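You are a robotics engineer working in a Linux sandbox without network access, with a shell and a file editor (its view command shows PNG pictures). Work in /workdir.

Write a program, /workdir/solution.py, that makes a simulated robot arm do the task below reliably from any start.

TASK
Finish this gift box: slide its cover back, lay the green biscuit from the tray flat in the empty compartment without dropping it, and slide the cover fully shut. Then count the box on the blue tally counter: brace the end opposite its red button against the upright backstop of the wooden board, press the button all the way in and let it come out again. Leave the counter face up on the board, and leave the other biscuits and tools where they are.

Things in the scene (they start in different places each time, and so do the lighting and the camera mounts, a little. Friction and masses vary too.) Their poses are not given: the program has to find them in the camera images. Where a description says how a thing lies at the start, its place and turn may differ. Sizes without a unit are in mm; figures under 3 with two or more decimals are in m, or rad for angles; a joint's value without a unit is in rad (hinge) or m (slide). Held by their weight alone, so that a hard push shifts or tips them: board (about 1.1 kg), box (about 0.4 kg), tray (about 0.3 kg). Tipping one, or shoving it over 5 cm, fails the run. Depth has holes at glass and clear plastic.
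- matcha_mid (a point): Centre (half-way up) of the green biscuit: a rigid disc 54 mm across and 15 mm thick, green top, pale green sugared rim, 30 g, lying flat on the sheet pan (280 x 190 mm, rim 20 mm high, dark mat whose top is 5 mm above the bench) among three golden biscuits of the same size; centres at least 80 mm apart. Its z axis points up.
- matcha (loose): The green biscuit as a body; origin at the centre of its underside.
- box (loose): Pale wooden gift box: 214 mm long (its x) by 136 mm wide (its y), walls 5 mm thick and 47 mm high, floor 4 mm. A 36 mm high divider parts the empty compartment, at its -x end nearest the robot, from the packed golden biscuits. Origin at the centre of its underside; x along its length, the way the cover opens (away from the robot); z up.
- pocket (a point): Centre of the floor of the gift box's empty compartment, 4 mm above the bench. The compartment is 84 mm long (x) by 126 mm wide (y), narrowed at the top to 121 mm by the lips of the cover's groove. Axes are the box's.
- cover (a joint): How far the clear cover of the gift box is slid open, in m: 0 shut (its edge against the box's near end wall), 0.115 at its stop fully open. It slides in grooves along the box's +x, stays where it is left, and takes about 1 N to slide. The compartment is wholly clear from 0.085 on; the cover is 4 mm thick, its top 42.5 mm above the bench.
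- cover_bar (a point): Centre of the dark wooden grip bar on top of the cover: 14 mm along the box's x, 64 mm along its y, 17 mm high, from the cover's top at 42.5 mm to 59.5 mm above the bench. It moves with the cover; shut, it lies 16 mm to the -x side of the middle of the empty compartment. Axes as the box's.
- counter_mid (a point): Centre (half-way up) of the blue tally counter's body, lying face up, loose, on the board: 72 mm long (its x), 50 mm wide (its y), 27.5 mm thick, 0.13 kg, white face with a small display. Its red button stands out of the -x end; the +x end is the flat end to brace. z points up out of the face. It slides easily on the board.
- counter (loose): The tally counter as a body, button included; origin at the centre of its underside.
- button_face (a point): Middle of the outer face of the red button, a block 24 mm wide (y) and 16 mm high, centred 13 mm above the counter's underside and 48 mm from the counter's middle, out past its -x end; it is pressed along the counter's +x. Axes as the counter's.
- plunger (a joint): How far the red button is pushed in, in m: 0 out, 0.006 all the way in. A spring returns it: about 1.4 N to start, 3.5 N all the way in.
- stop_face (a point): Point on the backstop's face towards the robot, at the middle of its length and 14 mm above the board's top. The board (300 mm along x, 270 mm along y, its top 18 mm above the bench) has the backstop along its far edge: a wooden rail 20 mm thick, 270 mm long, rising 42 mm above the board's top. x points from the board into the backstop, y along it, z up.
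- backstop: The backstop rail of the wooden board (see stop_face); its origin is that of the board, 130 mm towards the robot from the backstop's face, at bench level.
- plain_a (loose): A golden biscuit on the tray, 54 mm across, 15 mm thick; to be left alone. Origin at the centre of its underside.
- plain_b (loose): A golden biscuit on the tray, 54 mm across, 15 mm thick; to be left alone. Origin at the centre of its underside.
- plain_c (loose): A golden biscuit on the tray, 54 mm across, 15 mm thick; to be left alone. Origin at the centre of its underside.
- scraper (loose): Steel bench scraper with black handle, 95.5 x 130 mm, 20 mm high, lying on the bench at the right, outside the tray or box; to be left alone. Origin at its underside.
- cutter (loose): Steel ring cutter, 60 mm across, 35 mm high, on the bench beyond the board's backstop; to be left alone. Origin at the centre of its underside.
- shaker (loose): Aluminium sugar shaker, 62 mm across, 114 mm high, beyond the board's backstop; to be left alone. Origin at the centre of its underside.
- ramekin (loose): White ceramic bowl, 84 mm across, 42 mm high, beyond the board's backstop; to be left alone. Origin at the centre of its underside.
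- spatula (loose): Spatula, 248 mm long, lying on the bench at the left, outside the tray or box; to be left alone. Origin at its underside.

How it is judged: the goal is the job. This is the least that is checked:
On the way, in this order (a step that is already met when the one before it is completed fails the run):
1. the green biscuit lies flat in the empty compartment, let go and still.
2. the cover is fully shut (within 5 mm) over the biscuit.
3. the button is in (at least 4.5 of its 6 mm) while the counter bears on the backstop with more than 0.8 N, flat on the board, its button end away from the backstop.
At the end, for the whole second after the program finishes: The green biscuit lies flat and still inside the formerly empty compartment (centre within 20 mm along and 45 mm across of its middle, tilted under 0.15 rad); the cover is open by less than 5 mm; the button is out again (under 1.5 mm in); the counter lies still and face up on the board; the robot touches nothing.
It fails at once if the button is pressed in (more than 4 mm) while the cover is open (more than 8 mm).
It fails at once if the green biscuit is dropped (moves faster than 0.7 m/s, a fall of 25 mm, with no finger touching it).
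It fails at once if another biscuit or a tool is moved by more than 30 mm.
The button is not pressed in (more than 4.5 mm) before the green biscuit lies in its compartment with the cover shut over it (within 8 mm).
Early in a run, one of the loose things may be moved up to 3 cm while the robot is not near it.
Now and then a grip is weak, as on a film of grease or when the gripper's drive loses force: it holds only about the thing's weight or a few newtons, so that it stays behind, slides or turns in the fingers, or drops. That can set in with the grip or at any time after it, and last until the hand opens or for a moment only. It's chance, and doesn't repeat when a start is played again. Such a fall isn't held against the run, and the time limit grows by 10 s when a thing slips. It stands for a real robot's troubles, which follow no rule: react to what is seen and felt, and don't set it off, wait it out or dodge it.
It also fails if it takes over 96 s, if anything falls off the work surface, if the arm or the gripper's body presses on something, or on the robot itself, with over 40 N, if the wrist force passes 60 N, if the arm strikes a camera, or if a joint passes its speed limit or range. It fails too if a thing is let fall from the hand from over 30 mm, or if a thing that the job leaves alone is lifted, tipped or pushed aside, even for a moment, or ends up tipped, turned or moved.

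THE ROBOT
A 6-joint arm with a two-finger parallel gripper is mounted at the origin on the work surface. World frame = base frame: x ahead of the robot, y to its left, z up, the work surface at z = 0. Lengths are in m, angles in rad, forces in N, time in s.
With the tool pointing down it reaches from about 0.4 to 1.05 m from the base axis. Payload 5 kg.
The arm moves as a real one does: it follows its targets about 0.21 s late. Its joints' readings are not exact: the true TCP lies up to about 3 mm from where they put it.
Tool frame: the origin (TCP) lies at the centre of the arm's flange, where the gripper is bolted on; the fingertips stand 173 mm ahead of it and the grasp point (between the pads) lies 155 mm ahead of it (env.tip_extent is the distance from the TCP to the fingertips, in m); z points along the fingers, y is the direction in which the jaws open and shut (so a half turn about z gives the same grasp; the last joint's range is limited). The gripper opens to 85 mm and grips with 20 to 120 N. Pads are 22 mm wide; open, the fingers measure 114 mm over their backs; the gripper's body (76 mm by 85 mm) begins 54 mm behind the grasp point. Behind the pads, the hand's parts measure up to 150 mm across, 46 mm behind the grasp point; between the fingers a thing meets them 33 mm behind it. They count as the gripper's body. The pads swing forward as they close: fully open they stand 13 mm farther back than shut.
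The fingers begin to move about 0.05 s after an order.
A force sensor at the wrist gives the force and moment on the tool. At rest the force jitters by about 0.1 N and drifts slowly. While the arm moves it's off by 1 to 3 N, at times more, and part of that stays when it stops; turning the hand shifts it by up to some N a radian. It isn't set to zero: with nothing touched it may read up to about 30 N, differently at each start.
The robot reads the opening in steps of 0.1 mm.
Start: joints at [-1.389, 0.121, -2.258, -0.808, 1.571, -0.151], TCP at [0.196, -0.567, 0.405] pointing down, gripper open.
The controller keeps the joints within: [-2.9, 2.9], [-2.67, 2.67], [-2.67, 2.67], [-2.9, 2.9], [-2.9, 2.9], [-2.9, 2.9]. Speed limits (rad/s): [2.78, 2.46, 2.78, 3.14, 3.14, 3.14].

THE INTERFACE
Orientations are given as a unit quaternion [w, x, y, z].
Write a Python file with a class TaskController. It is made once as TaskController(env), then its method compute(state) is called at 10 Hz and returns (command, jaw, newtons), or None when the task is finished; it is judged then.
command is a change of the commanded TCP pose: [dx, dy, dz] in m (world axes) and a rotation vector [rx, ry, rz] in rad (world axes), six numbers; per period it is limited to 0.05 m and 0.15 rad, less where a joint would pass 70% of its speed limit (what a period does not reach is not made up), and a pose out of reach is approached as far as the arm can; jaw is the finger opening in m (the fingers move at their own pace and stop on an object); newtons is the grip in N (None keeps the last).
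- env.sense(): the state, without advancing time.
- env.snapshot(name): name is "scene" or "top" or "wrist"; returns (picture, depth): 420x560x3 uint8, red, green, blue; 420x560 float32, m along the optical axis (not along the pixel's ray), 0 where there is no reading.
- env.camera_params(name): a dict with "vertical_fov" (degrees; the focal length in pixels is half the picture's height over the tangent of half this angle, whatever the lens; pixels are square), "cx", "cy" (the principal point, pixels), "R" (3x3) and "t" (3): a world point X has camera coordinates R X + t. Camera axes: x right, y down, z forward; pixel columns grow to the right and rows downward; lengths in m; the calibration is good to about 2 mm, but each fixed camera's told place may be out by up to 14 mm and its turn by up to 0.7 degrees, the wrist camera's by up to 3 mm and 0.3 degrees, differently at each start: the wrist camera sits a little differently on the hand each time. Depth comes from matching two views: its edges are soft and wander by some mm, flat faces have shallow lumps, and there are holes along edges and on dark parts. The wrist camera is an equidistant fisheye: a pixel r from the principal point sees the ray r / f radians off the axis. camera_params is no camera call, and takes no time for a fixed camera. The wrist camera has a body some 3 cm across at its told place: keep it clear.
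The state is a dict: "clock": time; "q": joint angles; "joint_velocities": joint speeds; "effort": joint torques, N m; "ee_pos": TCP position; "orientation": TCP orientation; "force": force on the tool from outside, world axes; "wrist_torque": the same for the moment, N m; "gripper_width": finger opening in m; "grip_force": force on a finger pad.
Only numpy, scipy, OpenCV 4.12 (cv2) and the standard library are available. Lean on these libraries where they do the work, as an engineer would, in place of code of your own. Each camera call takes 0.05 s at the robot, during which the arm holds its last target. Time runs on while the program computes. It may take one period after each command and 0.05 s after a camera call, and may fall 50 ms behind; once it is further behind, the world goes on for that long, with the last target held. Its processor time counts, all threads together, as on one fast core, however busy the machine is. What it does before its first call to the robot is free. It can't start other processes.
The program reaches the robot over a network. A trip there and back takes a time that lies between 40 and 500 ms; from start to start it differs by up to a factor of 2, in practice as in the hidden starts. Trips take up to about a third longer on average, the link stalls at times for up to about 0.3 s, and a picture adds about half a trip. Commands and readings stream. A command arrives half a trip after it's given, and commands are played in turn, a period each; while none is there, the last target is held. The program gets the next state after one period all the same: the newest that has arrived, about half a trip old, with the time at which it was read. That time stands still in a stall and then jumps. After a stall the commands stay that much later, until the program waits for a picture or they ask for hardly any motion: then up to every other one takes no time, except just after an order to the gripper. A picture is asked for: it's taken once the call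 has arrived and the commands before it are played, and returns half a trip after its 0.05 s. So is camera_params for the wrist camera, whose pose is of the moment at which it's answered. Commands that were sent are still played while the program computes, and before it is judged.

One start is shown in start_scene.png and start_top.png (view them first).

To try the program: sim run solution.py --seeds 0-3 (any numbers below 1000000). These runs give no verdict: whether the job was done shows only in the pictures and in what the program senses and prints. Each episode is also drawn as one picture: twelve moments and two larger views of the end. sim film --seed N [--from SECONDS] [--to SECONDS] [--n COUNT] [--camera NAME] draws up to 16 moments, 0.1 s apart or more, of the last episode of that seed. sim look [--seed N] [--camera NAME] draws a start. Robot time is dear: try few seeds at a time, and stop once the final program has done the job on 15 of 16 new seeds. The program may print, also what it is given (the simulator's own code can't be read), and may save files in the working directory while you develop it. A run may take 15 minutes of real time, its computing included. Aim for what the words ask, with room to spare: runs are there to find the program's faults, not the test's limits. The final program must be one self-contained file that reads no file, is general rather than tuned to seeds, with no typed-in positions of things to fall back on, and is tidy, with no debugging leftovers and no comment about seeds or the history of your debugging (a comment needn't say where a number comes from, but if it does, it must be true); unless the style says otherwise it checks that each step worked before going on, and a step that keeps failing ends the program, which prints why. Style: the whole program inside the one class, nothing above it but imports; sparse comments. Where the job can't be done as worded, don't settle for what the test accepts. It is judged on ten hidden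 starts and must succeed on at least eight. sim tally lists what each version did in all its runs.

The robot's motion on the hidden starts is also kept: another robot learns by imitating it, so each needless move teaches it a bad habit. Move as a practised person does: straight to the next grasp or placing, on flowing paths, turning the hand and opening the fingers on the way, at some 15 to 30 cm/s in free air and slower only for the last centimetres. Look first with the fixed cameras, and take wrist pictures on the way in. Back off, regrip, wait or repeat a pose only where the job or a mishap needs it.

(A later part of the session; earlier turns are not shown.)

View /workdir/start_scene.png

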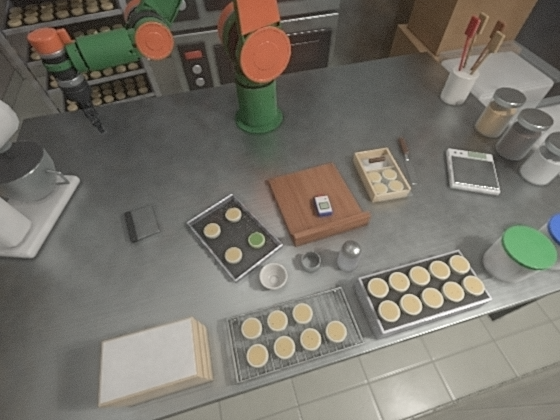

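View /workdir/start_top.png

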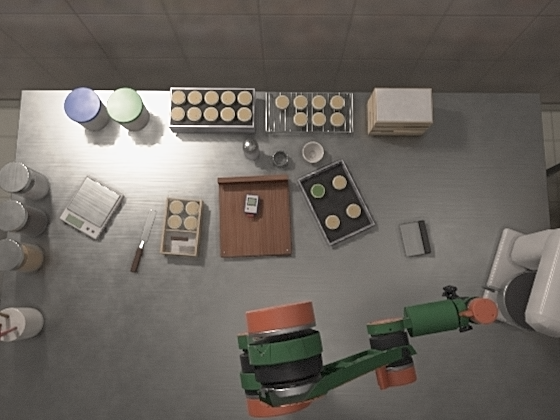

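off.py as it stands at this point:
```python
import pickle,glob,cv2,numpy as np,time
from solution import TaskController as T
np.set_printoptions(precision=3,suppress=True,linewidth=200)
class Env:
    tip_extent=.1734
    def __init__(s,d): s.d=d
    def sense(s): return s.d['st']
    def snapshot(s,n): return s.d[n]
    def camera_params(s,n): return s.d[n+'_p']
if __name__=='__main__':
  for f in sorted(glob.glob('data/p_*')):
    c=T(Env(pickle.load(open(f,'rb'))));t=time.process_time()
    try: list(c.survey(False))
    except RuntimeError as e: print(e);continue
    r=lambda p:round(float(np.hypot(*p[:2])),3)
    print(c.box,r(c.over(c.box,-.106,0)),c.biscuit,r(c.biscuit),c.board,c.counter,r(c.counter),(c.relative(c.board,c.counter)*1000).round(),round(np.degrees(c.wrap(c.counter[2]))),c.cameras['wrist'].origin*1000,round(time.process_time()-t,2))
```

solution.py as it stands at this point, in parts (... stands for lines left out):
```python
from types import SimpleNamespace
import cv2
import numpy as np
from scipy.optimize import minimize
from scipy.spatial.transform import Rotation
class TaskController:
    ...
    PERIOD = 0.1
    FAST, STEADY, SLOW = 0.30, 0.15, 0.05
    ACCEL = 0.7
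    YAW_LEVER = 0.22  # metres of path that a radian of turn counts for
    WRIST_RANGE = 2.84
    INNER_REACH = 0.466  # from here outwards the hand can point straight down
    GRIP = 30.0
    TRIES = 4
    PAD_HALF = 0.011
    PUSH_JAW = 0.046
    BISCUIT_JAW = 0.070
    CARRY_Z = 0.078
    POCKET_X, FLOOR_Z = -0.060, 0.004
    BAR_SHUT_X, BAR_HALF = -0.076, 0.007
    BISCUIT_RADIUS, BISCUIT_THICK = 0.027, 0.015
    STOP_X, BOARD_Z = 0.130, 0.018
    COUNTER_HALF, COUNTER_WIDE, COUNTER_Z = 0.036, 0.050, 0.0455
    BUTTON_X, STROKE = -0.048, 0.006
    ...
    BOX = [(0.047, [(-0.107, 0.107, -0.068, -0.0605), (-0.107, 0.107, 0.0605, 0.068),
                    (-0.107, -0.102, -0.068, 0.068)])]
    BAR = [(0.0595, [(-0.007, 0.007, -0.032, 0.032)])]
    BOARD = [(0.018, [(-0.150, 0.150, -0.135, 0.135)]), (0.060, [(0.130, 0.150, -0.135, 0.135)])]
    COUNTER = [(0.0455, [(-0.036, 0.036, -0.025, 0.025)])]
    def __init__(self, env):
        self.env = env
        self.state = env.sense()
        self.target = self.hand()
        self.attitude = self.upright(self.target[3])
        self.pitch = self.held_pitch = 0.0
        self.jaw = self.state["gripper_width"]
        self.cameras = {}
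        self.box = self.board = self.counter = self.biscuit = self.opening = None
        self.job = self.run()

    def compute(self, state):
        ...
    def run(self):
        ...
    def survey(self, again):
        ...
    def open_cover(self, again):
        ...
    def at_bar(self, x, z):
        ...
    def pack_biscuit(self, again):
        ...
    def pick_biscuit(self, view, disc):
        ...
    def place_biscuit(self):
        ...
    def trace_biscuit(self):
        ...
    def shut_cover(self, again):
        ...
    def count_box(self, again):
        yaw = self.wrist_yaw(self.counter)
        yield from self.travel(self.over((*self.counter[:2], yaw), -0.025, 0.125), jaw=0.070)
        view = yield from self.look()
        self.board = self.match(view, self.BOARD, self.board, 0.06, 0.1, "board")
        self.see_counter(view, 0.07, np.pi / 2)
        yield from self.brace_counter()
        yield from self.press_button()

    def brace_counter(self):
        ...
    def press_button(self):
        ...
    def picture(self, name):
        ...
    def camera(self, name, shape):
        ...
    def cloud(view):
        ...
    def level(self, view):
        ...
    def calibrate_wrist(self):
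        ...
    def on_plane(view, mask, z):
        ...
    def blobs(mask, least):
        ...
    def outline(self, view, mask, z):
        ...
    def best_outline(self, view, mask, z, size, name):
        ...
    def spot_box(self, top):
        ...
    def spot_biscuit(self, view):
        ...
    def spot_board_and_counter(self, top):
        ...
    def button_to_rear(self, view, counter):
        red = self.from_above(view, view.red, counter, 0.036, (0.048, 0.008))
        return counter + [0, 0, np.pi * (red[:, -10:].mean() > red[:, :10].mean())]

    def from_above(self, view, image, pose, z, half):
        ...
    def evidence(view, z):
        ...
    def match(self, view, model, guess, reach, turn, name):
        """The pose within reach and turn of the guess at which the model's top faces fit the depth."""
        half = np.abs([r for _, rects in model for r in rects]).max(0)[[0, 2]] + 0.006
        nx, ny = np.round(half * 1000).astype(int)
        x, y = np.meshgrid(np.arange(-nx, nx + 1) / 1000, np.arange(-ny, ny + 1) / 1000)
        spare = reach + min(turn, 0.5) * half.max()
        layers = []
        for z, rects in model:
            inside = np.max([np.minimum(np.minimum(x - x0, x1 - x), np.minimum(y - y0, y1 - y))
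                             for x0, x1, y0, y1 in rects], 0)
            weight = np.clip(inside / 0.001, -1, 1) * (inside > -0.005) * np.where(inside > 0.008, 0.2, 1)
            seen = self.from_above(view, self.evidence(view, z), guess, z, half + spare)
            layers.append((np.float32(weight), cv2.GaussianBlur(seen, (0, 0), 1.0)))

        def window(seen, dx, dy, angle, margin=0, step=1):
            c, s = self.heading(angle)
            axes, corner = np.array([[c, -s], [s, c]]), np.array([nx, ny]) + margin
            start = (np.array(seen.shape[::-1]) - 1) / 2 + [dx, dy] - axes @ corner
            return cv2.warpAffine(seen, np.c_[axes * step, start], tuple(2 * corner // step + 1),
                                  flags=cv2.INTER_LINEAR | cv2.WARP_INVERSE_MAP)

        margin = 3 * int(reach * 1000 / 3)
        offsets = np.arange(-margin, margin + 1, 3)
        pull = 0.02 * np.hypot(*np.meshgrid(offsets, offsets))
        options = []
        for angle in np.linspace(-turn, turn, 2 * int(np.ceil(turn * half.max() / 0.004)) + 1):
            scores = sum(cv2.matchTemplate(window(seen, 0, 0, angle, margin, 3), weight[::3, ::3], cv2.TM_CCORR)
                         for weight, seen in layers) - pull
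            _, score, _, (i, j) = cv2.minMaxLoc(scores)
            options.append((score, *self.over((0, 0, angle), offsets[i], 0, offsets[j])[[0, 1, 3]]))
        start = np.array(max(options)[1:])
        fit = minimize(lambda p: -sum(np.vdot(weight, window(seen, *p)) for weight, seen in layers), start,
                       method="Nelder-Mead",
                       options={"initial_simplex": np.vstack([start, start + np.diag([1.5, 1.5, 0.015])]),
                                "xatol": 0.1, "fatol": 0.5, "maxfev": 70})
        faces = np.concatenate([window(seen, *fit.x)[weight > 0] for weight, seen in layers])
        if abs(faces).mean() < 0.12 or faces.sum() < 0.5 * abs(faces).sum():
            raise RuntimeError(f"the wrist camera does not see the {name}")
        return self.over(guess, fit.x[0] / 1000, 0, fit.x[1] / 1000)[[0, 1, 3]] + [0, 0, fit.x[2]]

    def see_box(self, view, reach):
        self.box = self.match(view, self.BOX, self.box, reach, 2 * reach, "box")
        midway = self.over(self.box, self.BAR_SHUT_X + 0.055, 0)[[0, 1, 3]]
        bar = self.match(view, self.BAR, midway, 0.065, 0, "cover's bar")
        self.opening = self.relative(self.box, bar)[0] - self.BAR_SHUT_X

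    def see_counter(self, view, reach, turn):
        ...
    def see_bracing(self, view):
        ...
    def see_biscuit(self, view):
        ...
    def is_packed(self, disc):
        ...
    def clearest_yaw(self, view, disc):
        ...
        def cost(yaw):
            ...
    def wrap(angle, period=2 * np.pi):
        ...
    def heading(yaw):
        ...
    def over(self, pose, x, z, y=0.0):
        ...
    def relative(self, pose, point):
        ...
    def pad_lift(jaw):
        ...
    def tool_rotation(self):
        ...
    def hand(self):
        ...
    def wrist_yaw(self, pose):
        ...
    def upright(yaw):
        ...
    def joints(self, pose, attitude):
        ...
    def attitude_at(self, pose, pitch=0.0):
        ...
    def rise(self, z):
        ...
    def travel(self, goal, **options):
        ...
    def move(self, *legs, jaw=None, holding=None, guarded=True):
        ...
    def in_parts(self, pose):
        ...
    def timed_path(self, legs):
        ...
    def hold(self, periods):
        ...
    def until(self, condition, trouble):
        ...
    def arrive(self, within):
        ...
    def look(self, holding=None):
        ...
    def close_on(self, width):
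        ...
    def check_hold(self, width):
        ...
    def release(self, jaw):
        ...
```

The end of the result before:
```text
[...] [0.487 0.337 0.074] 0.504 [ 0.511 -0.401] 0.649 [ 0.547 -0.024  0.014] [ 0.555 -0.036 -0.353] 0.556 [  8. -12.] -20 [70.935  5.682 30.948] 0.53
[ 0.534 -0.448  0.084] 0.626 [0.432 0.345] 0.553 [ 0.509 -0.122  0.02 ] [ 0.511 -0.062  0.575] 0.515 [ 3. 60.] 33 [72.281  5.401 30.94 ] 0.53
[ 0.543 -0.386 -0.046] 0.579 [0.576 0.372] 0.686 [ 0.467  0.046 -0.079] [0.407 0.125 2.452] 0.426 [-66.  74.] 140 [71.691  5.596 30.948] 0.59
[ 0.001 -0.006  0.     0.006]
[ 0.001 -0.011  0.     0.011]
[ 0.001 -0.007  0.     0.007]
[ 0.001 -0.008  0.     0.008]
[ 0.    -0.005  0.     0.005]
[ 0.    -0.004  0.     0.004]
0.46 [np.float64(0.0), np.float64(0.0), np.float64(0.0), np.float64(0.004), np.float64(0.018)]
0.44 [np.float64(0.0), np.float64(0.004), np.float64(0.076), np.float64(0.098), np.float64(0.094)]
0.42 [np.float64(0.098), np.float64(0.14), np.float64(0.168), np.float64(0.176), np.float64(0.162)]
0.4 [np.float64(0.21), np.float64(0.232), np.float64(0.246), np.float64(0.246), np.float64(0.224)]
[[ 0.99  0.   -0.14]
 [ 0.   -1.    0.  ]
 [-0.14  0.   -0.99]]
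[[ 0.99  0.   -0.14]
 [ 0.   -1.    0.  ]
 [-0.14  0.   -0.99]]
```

```bash
cd /workdir; cat > draw.py <<'E'
import numpy as np,cv2
def proj(v,P):
    c=(np.array(P)-v.origin)@v.axes;r=np.hypot(c[:,0],c[:,1])[:,None]+1e-9
    return c[:,:2]*v.focal*(np.arctan2(r,c[:,2:])/r if v.fisheye else 1/c[:,2:])+v.centre
def model(c,im,v,m,pose,col=(0,0,255)):
    for z,rs in m:
        for x0,x1,y0,y1 in rs:
            k=[(x0,y0),(x1,y0),(x1,y1),(x0,y1),(x0,y0)]
            P=[c.over(pose,x,z,y)[:3] for a,b in zip(k,k[1:]) for x,y in np.linspace(a,b,12)]
            cv2.polylines(im,[(proj(v,P)*16).astype('i4')],True,col,1,cv2.LINE_AA,4)
def disc(im,v,d):
    a=np.cross(d.normal,[0,1,0]);a/=np.linalg.norm(a);b=np.cross(d.normal,a);t=np.linspace(0,6.28,30)[:,None]
    cv2.polylines(im,[(proj(v,d.centre+d.normal*.0075+.027*(a*np.cos(t)+b*np.sin(t)))*16).astype('i4')],True,(0,0,255),1,cv2.LINE_AA,4)
E
cat > t2.py <<'E'
from off import *
import draw,cProfile,pstats
def feed(env,v):
    n='wrist' if v.fisheye else 'top'
    env.d[n]=(v.rgb,v.depth);env.d['st']=v.st
    env.d[n+'_p']=dict(R=v.R,t=v.t,cx=v.c[0],cy=v.c[1],vertical_fov=np.degrees(2*np.arctan(210/v.f)))
rows=[]
pr=cProfile.Profile();pr.enable()
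for f in sorted(glob.glob('data/e_*')):
    vs={v.tag:v for v in pickle.load(open(f,'rb'))[1]}
    env=Env({});feed(env,vs['top']);feed(env,vs['start']);c=T(env);list(c.survey(False))
    print('top',c.box,c.biscuit,c.board,c.counter)
    row=[]
    for tag in('box','box2','bis','cnt','stop'):
        feed(env,vs[tag]);t=time.process_time();v=c.picture('wrist');im=vs[tag].rgb[...,::-1].copy()
        try:
          if 'box' in tag:
            c.see_box(v,.07);print(tag,c.box*1000,c.opening*1000,end='');draw.model(c,im,v,c.BOX,c.box);draw.model(c,im,v,c.BAR,c.over(c.box,-.076+c.opening,0)[[0,1,3]])
          elif tag=='bis':
            d=c.see_biscuit(v);print(tag,d,np.degrees(c.clearest_yaw(v,d)),end='');draw.disc(im,v,d)
          else:
            c.board=c.match(v,c.BOARD,c.board,.06,.1,'board');c.see_counter(v,.07,np.pi/2);print(tag,c.board*1000,c.counter*1000,end='');draw.model(c,im,v,c.BOARD,c.board);draw.model(c,im,v,c.COUNTER,c.counter)
        except RuntimeError as e: print(e,end='')
        print(' t',round(time.process_time()-t,2))
        if tag!='box2':row.append(im)
    rows.append(np.hstack(row))
pr.disable();pstats.Stats(pr).sort_stats('tottime').print_stats(14)
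cv2.imwrite('a.png',np.vstack(rows))
E
python3 t2.py
```

View /workdir/a.png

```text
top [ 0.404 -0.319  0.014] [0.438 0.423] [0.575 0.095 0.098] [ 0.621  0.131 -0.839]
box [ 431.73  -329.877  -11.379] 18.007082533861407 t 0.46
the wrist camera does not see the box t 0.1
bis namespace(centre=array([0.447, 0.419, 0.013]), normal=array([ 0., -0.,  1.]), tilt=np.float64(0.0004968694817340625), lowest=np.float64(0.005551268725067742)) 69.98003852604792 t 0.03
cnt [581.173  92.127  91.168] [ 634.83   129.941 -836.053] t 0.23
stop [582.174  92.219  91.17 ] [ 636.256  131.109 2298.652] t 0.25
top [0.549 0.368 0.135] [ 0.484 -0.36 ] [ 0.548 -0.063  0.014] [ 0.532 -0.014  0.014]
box [570.318 359.032 138.346] 5.996181387473737 t 0.36
the wrist camera does not see the box t 0.16
bis namespace(centre=array([ 0.478, -0.358,  0.013]), normal=array([ 0.004, -0.004,  1.   ]), tilt=np.float64(0.005792841673332928), lowest=np.float64(0.005760674870075521)) -49.957302010753466 t 0.03
cnt [540.517 -61.647  14.417] [525.532 -14.426 -81.829] t 0.27
the wrist camera does not see the counter t 0.24
top [0.408 0.318 0.037] [ 0.395 -0.365] [ 0.574 -0.01  -0.088] [ 0.578 -0.03   3.003]
box [408.635 326.749  38.608] 19.00000000000001 t 0.4
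the wrist camera does not see the box t 0.14
bis namespace(centre=array([ 0.391, -0.361,  0.013]), normal=array([-0.004,  0.002,  1.   ]), tilt=np.float64(0.004804747093186424), lowest=np.float64(0.0051009123631881)) 0.08722711264343073 t 0.03
cnt [563.81   -6.946 -87.688] [ 574.99   -28.361 3007.375] t 0.26
stop [564.835  -7.072 -87.23 ] [ 575.966  -28.321 2962.401] t 0.23
top [ 0.447  0.446 -0.117] [ 0.566 -0.41 ] [ 0.586 -0.06  -0.108] [0.61  0.018 3.153]
box [432.527 428.098 -95.617] 14.92367685539689 t 0.48
the wrist camera does not see the box t 0.08
bis namespace(centre=array([ 0.559, -0.404,  0.014]), normal=array([-0.002, -0.011,  1.   ]), tilt=np.float64(0.011006867664572742), lowest=np.float64(0.00574504989240216)) 10.056061927604429 t 0.03
cnt [573.6   -55.514 -93.73 ] [ 603.625   20.955 3170.408] t 0.23
stop [574.657 -55.112 -93.958] [ 604.752   18.983 3170.431] t 0.26
         164994 function calls (164790 primitive calls) in 3.556 seconds

   Ordered by: internal time
   List reduced from 392 to 14 due to restriction <14>

   ncalls  tottime  percall  cumtime  percall filename:lineno(function)
      500    0.861    0.002    0.861    0.002 {matchTemplate}
     2476    0.725    0.000    0.725    0.000 {warpAffine}
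       99    0.214    0.002    0.214    0.002 {transform}
        4    0.148    0.037    0.262    0.065 /workdir/solution.py:310(calibrate_wrist)
        4    0.127    0.032    0.127    0.032 {built-in method _pickle.load}
      180    0.116    0.001    0.117    0.001 /workdir/solution.py:328(on_plane)
       52    0.096    0.002    0.264    0.005 /workdir/solution.py:282(cloud)
     2476    0.087    0.000    0.922    0.000 /workdir/solution.py:418(window)
       36    0.075    0.002    0.135    0.004 /workdir/solution.py:395(evidence)
       47    0.065    0.001    0.214    0.005 /workdir/solution.py:383(from_above)
       28    0.050    0.002    0.583    0.021 /workdir/solution.py:252(picture)
       28    0.049    0.002    2.391    0.085 /workdir/solution.py:404(match)
```

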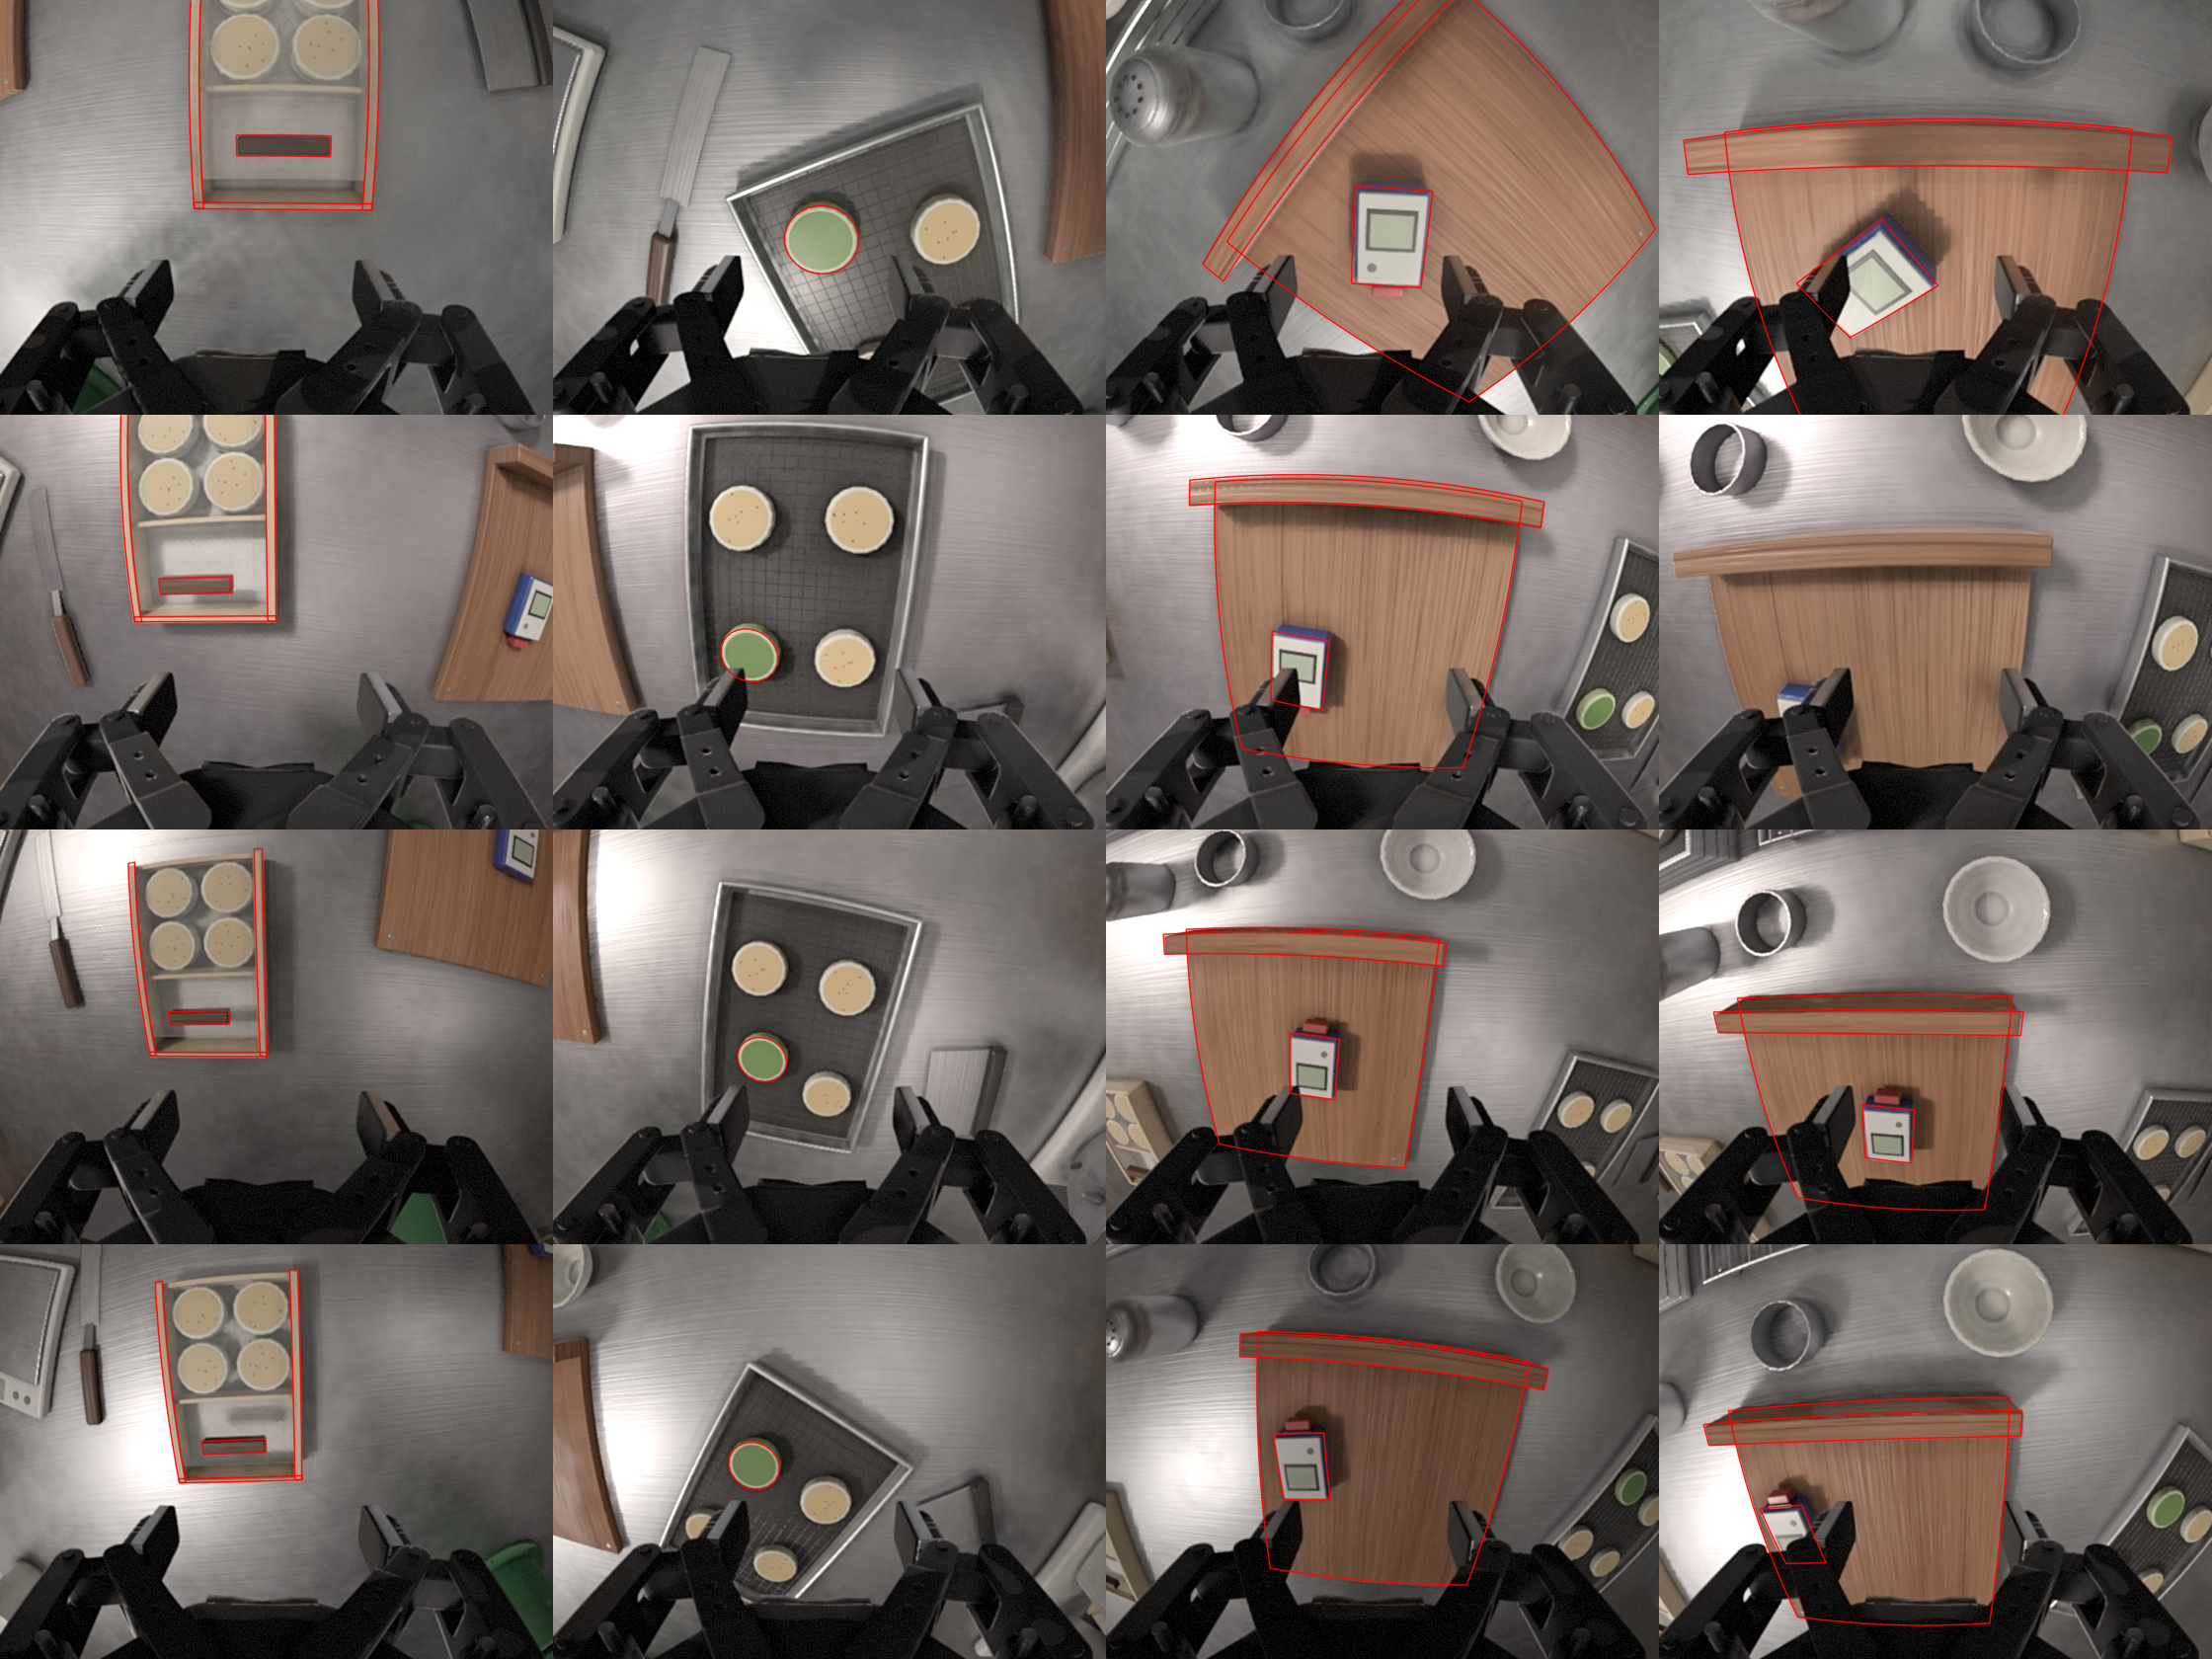

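```bash
cd /workdir; cat > t3.py <<'E'
from off import *
def feed(env,v):
    n='wrist' if v.fisheye else 'top'
    env.d[n]=(v.rgb,v.depth);env.d['st']=v.st
    env.d[n+'_p']=dict(R=v.R,t=v.t,cx=v.c[0],cy=v.c[1],vertical_fov=np.degrees(2*np.arctan(210/v.f)))
rows=[]
for f in sorted(glob.glob('data/e_*')):
    vs={v.tag:v for v in pickle.load(open(f,'rb'))[1]}
    env=Env({});feed(env,vs['top']);feed(env,vs['start']);c=T(env);list(c.survey(False))
    row=[]
    for tag in('box','box2'):
        feed(env,vs[tag]);v=c.picture('wrist')
        if tag=='box':c.see_box(v,.07)
        row.append(c.from_above(v,c.evidence(v,.047),c.box,.047,(.16,.12))*127+128)
    for r in(.02,.07):
      try:print(c.box,c.match(v,c.BOX,c.box,r,r,'box'))
      except Exception as e:print(e)
    rows.append(np.vstack(row))
cv2.imwrite('a.png',np.hstack(rows).astype('u1'))
E
python3 t3.py
```

View /workdir/a.png

```text
[ 0.432 -0.33  -0.011] [ 0.456 -0.33  -0.011]
the wrist camera does not see the box
[0.57  0.359 0.138] [0.594 0.362 0.138]
the wrist camera does not see the box
[0.409 0.327 0.039] [0.432 0.328 0.042]
the wrist camera does not see the box
[ 0.433  0.428 -0.096] [ 0.456  0.426 -0.096]
the wrist camera does not see the box
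```

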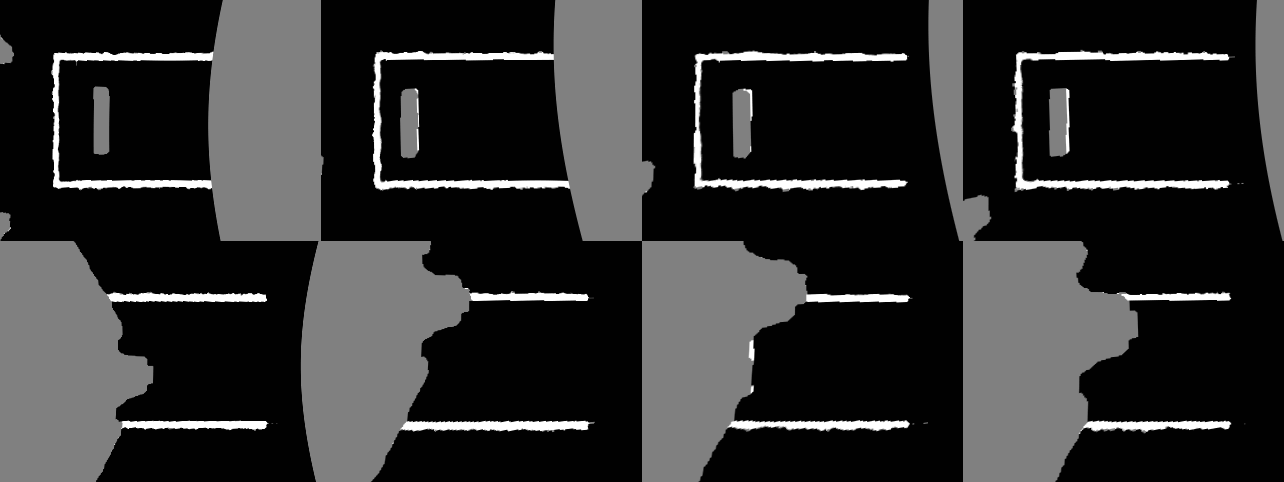

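```bash
cd /workdir; cat > e2.py <<'E'
exec(open('ed.py').read())
rep("weight = np.clip(inside / 0.001, -1, 1) * (inside > -0.005) * np.where(inside > 0.008, 0.2, 1)",
    "weight = np.interp(inside, [-0.006, -0.004, -0.001, 0.001, 0.007, 0.009], [0, -0.3, -0.3, 1, 1, 0.2])")
rep("margin=0, step=1)","margin=0, step=2)")
rep("-sum(np.vdot(weight, window(seen, *p)) for weight, seen in layers), start,\n                       method",
    "-sum((weight[::2, ::2] * window(seen, *p)).sum() for weight, seen in layers),\n                       start, method")
rep("[weight > 0]","[weight[::2, ::2] > 0.1]")
rep("turn * half.max() / 0.004","turn * half.max() / 0.006")
rep('"fatol": 0.5','"fatol": 0.1')
rep("self.box, reach, 2 * reach,","self.box, reach, 1.5 * reach,")
rep("self.board, 0.06, 0.1,","self.board, 0.05, 0.05,")
rep('''        red = self.from_above(view, view.red, counter, 0.036, (0.048, 0.008))
        return counter + [0, 0, np.pi * (red[:, -10:].mean() > red[:, :10].mean())]
''','''        """Turns the pose round if its front end shows redder than its rear end and the board."""
        red = self.from_above(view, view.red, counter, 0.036, (0.048, 0.048))
        ends = np.maximum(red[40:57], np.percentile(red, 70))
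        return counter + [0, 0, np.pi * (ends[:, -10:].mean() > ends[:, :10].mean() + 0.002)]
''')
rep('''        self.env = env
''','''        cv2.setNumThreads(1)
        self.env = env
''')
open('solution.py','w').write(s)
E
python3 off.py | awk '{print}' > o1; python3 e2.py; python3 off.py >o2; paste <(grep -oP '\] -?\d+ \[' o1) <(grep -oP '\] -?\d+ \[' o2) | tr -d '[]\n'; python3 t2.py | grep -v '^$' | head -24
cat > hook.py <<'E'

import pickle, time, os
_T = TaskController
class TaskController(_T):
    def __init__(s, env):
        s.log=[]; s.pics=[]; s.ev=[]
        snap=env.snapshot
        class E:
            def __getattr__(_, n): return getattr(env, n)
            def snapshot(_, n):
                r=snap(n); s.raw=r; return r
        super().__init__(E())
    def picture(s,name):
        v=super().picture(name)
        s.pics.append(dict(name=name,rgb=s.raw[0],depth=s.raw[1],st=s.state,origin=v.origin,axes=v.axes,focal=v.focal,centre=v.centre,fisheye=v.fisheye,cam={k:x for k,x in vars(s.cameras[name]).items() if k!='rays'},fits=[],target=s.target,prior=(s.box,s.board,s.counter,s.biscuit)))
        return v
    def match(s,view,model,guess,reach,turn,name):
        p=super().match(view,model,guess,reach,turn,name); s.pics[-1]['fits'].append((name,model,p)); return p
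    def say(s,*a): print('%.1f'%s.state['clock'],*a)
    def see_box(s,v,r):
        super().see_box(v,r); s.say('box',(s.box*1000).round(1),'open %.1f'%(s.opening*1000))
    def see_biscuit(s,v):
        d=super().see_biscuit(v); s.pics[-1]['fits'].append(('disc',None,d)); s.say('disc',(d.centre*1000).round(1),'tilt %.3f low %.1f'%(d.tilt,d.lowest*1000),'inbox',(s.relative(s.box,d.centre)*1000).round(1),'hand z %.1f'%(v.hand[2]*1000)); return d
    def see_counter(s,v,r,t):
        super().see_counter(v,r,t); s.say('counter',(s.counter*1000).round(1),'board',(s.board*1000).round(1),'inhand',(s.relative(v.hand[[0,1,3]],s.counter)*1000).round(1),'F',s.state['force'].round(1))
    def see_bracing(s,v):
        g=super().see_bracing(v); s.say('  gap %.1f skew %.3f'%(g[0]*1000,g[1])); return g
    def compute(s,st):
        try: r=super().compute(st)
        except Exception:
            import traceback; print(traceback.format_exc()); r=None
        s.log.append((st,s.target,s.hand(),s.jaw,s.attitude))
        if r is None:
            f='/workdir/data/r_%d.pkl'%(time.time()*1000); print(f)
            pickle.dump((s.log,s.pics),open(f,'wb'))
        return r
E
cat solution.py hook.py > dev.py; sim run dev.py --seeds 0-1
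```

```text
 -47 	 -47  -4 	 -4  172 	 172  -180 	 -180  -20 	 -20  71 	 71  -48 	 -48  -164 	 -164  -89 	 -89  -127 	 -127  -45 	 -45  -104 	 -104  -114 	 -114  -171 	 -171  117 	 117  -167 	 -167  76 	 76  92 	 92  55 	 55  -55 	 -55  92 	 92  -20 	 -20  33 	 33  140 	 140 top [ 0.404 -0.319  0.014] [0.438 0.423] [0.575 0.095 0.098] [ 0.621  0.131 -0.839]
box [ 431.874 -329.911  -11.911] 17.98718058824706 t 0.34
the wrist camera does not see the cover's bar t 0.18
bis namespace(centre=array([0.447, 0.419, 0.013]), normal=array([ 0., -0.,  1.]), tilt=np.float64(0.0004968694817340625), lowest=np.float64(0.005551268725067742)) 69.98003852604792 t 0.03
cnt [581.568  92.524  90.731] [ 634.786  129.933 -835.732] t 0.16
stop [581.568  92.524  90.731] [ 636.213  131.279 2307.431] t 0.18
top [0.549 0.368 0.135] [ 0.484 -0.36 ] [ 0.548 -0.063  0.014] [ 0.532 -0.014  0.014]
box [570.84  358.951 140.881] 5.992497107436989 t 0.3
the wrist camera does not see the cover's bar t 0.2
bis namespace(centre=array([ 0.478, -0.358,  0.013]), normal=array([ 0.004, -0.004,  1.   ]), tilt=np.float64(0.005792841673332928), lowest=np.float64(0.005760674870075521)) -49.957302010753466 t 0.03
cnt [540.156 -62.158  18.769] [524.909 -14.    -91.585] t 0.16
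the wrist camera does not see the counter t 0.16
top [0.408 0.318 0.037] [ 0.395 -0.365] [ 0.574 -0.01  -0.088] [ 0.578 -0.03   3.003]
box [408.735 326.676  36.935] 19.000000000000053 t 0.34
the wrist camera does not see the cover's bar t 0.17
bis namespace(centre=array([ 0.391, -0.361,  0.013]), normal=array([-0.004,  0.002,  1.   ]), tilt=np.float64(0.004804747093186424), lowest=np.float64(0.0051009123631881)) 0.08722711264343073 t 0.03
cnt [563.801  -6.953 -87.75 ] [ 574.763  -28.237 3009.11 ] t 0.19
stop [564.794  -7.045 -87.612] [ 576.071  -28.237 2970.842] t 0.19
top [ 0.447  0.446 -0.117] [ 0.566 -0.41 ] [ 0.586 -0.06  -0.108] [0.61  0.018 3.153]
box [432.556 428.075 -95.071] 14.999564954078288 t 0.3
the wrist camera does not see the cover's bar t 0.21
bis namespace(centre=array([ 0.559, -0.404,  0.014]), normal=array([-0.002, -0.011,  1.   ]), tilt=np.float64(0.011006867664572742), lowest=np.float64(0.00574504989240216)) 10.056061927604429 t 0.03
cnt [573.595 -55.646 -92.932] [ 603.443   20.721 3159.95 ] t 0.16
stop [574.683 -54.739 -93.041] [ 603.52    18.129 3206.838] t 0.18
seed 0: ran (28.77 s, 0.18 s of it while the program computed)
  peaks (forces smoothed over 0.04 s; joint_speed as a share of its limit): {'wrist_N': 13.34, 'joint_speed': 0.24}
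  printed:
    5.2 box [432.6 429.5 -94.2] open 16.0
    7.3 box [445.1 427.5 -91.8] open 88.0
    11.3 disc [ 561.  -405.8   13.1] tilt 0.003 low 5.5 inbox [ 191.8 -819.2] hand z 100.3
    16.9 box [444.2 428.6 -92.2] open 90.0
    16.9 disc [384.3 430.3  83.6] tilt 0.004 low 76.0 inbox [-59.8  -3.9] hand z 78.4
    18.3 disc [384.9 434.4  12.1] tilt 0.002 low 4.6 inbox [-59.6   0.3] hand z 9.5
    21.1 box [430.  430.9 -92.1] open 15.0
    shut_cover: the cover is still open by 15 mm
    23.0 box [414.2 432.4 -92.1] open 16.0
    shut_cover: the cover is still open by 16 mm
    24.9 box [399.3 433.8 -92. ] open 15.5
    shut_cover: the cover is still open by 15 mm
    26.8 box [385.3 435.1 -91.9] open 14.6
    shut_cover: the cover is still open by 15 mm
    Stopping: shut_cover failed 4 times.
    /workdir/data/r_1799222856084.pkl
seed 1: ran (29.53 s, 0.22 s of it while the program computed)
  peaks (forces smoothed over 0.04 s; joint_speed as a share of its limit): {'wrist_N': 43.71, 'joint_speed': 0.3}
  printed:
    2.7 box [ 409.4 -320.4   -8.7] open 18.0
    4.8 box [ 460.5 -331.    47.8] open 50.0
    open_cover: the cover is open by only 50 mm
    6.4 box [ 480.7 -329.6   61.4] open 28.0
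    8.5 box [ 493.8 -329.8   61.5] open 88.0
    12.1 disc [447.5 419.6  12.9] tilt 0.002 low 5.3 inbox [-2.000e-01  7.509e+02] hand z 100.1
    17.7 box [ 493.3 -331.4   68.5] open 88.9
    17.7 disc [ 433.3 -331.8   83.6] tilt 0.001 low 76.1 inbox [-59.9   3.8] hand z 78.4
    19.1 disc [ 434.  -336.3   12. ] tilt 0.003 low 4.4 inbox [-59.4  -0.8] hand z 9.5
    21.9 box [ 480.5 -333.3   68.7] open 14.0
    shut_cover: the cover is still open by 14 mm
    23.9 box [ 466.5 -334.3   68.8] open 15.0
    shut_cover: the cover is still open by 15 mm
    25.8 box [ 452.5 -335.3   68.8] open 15.0
    shut_cover: the cover is still open by 15 mm
    27.6 box [ 438.6 -337.1   71. ] open 15.0
    shut_cover: the cover is still open by 15 mm
    Stopping: shut_cover failed 4 times.
    /workdir/data/r_1799222860526.pkl
seed 0 drawn, picture: /workdir/pics/film_30_0.png
seed 1 drawn, picture: /workdir/pics/film_30_1.png
2 run
```

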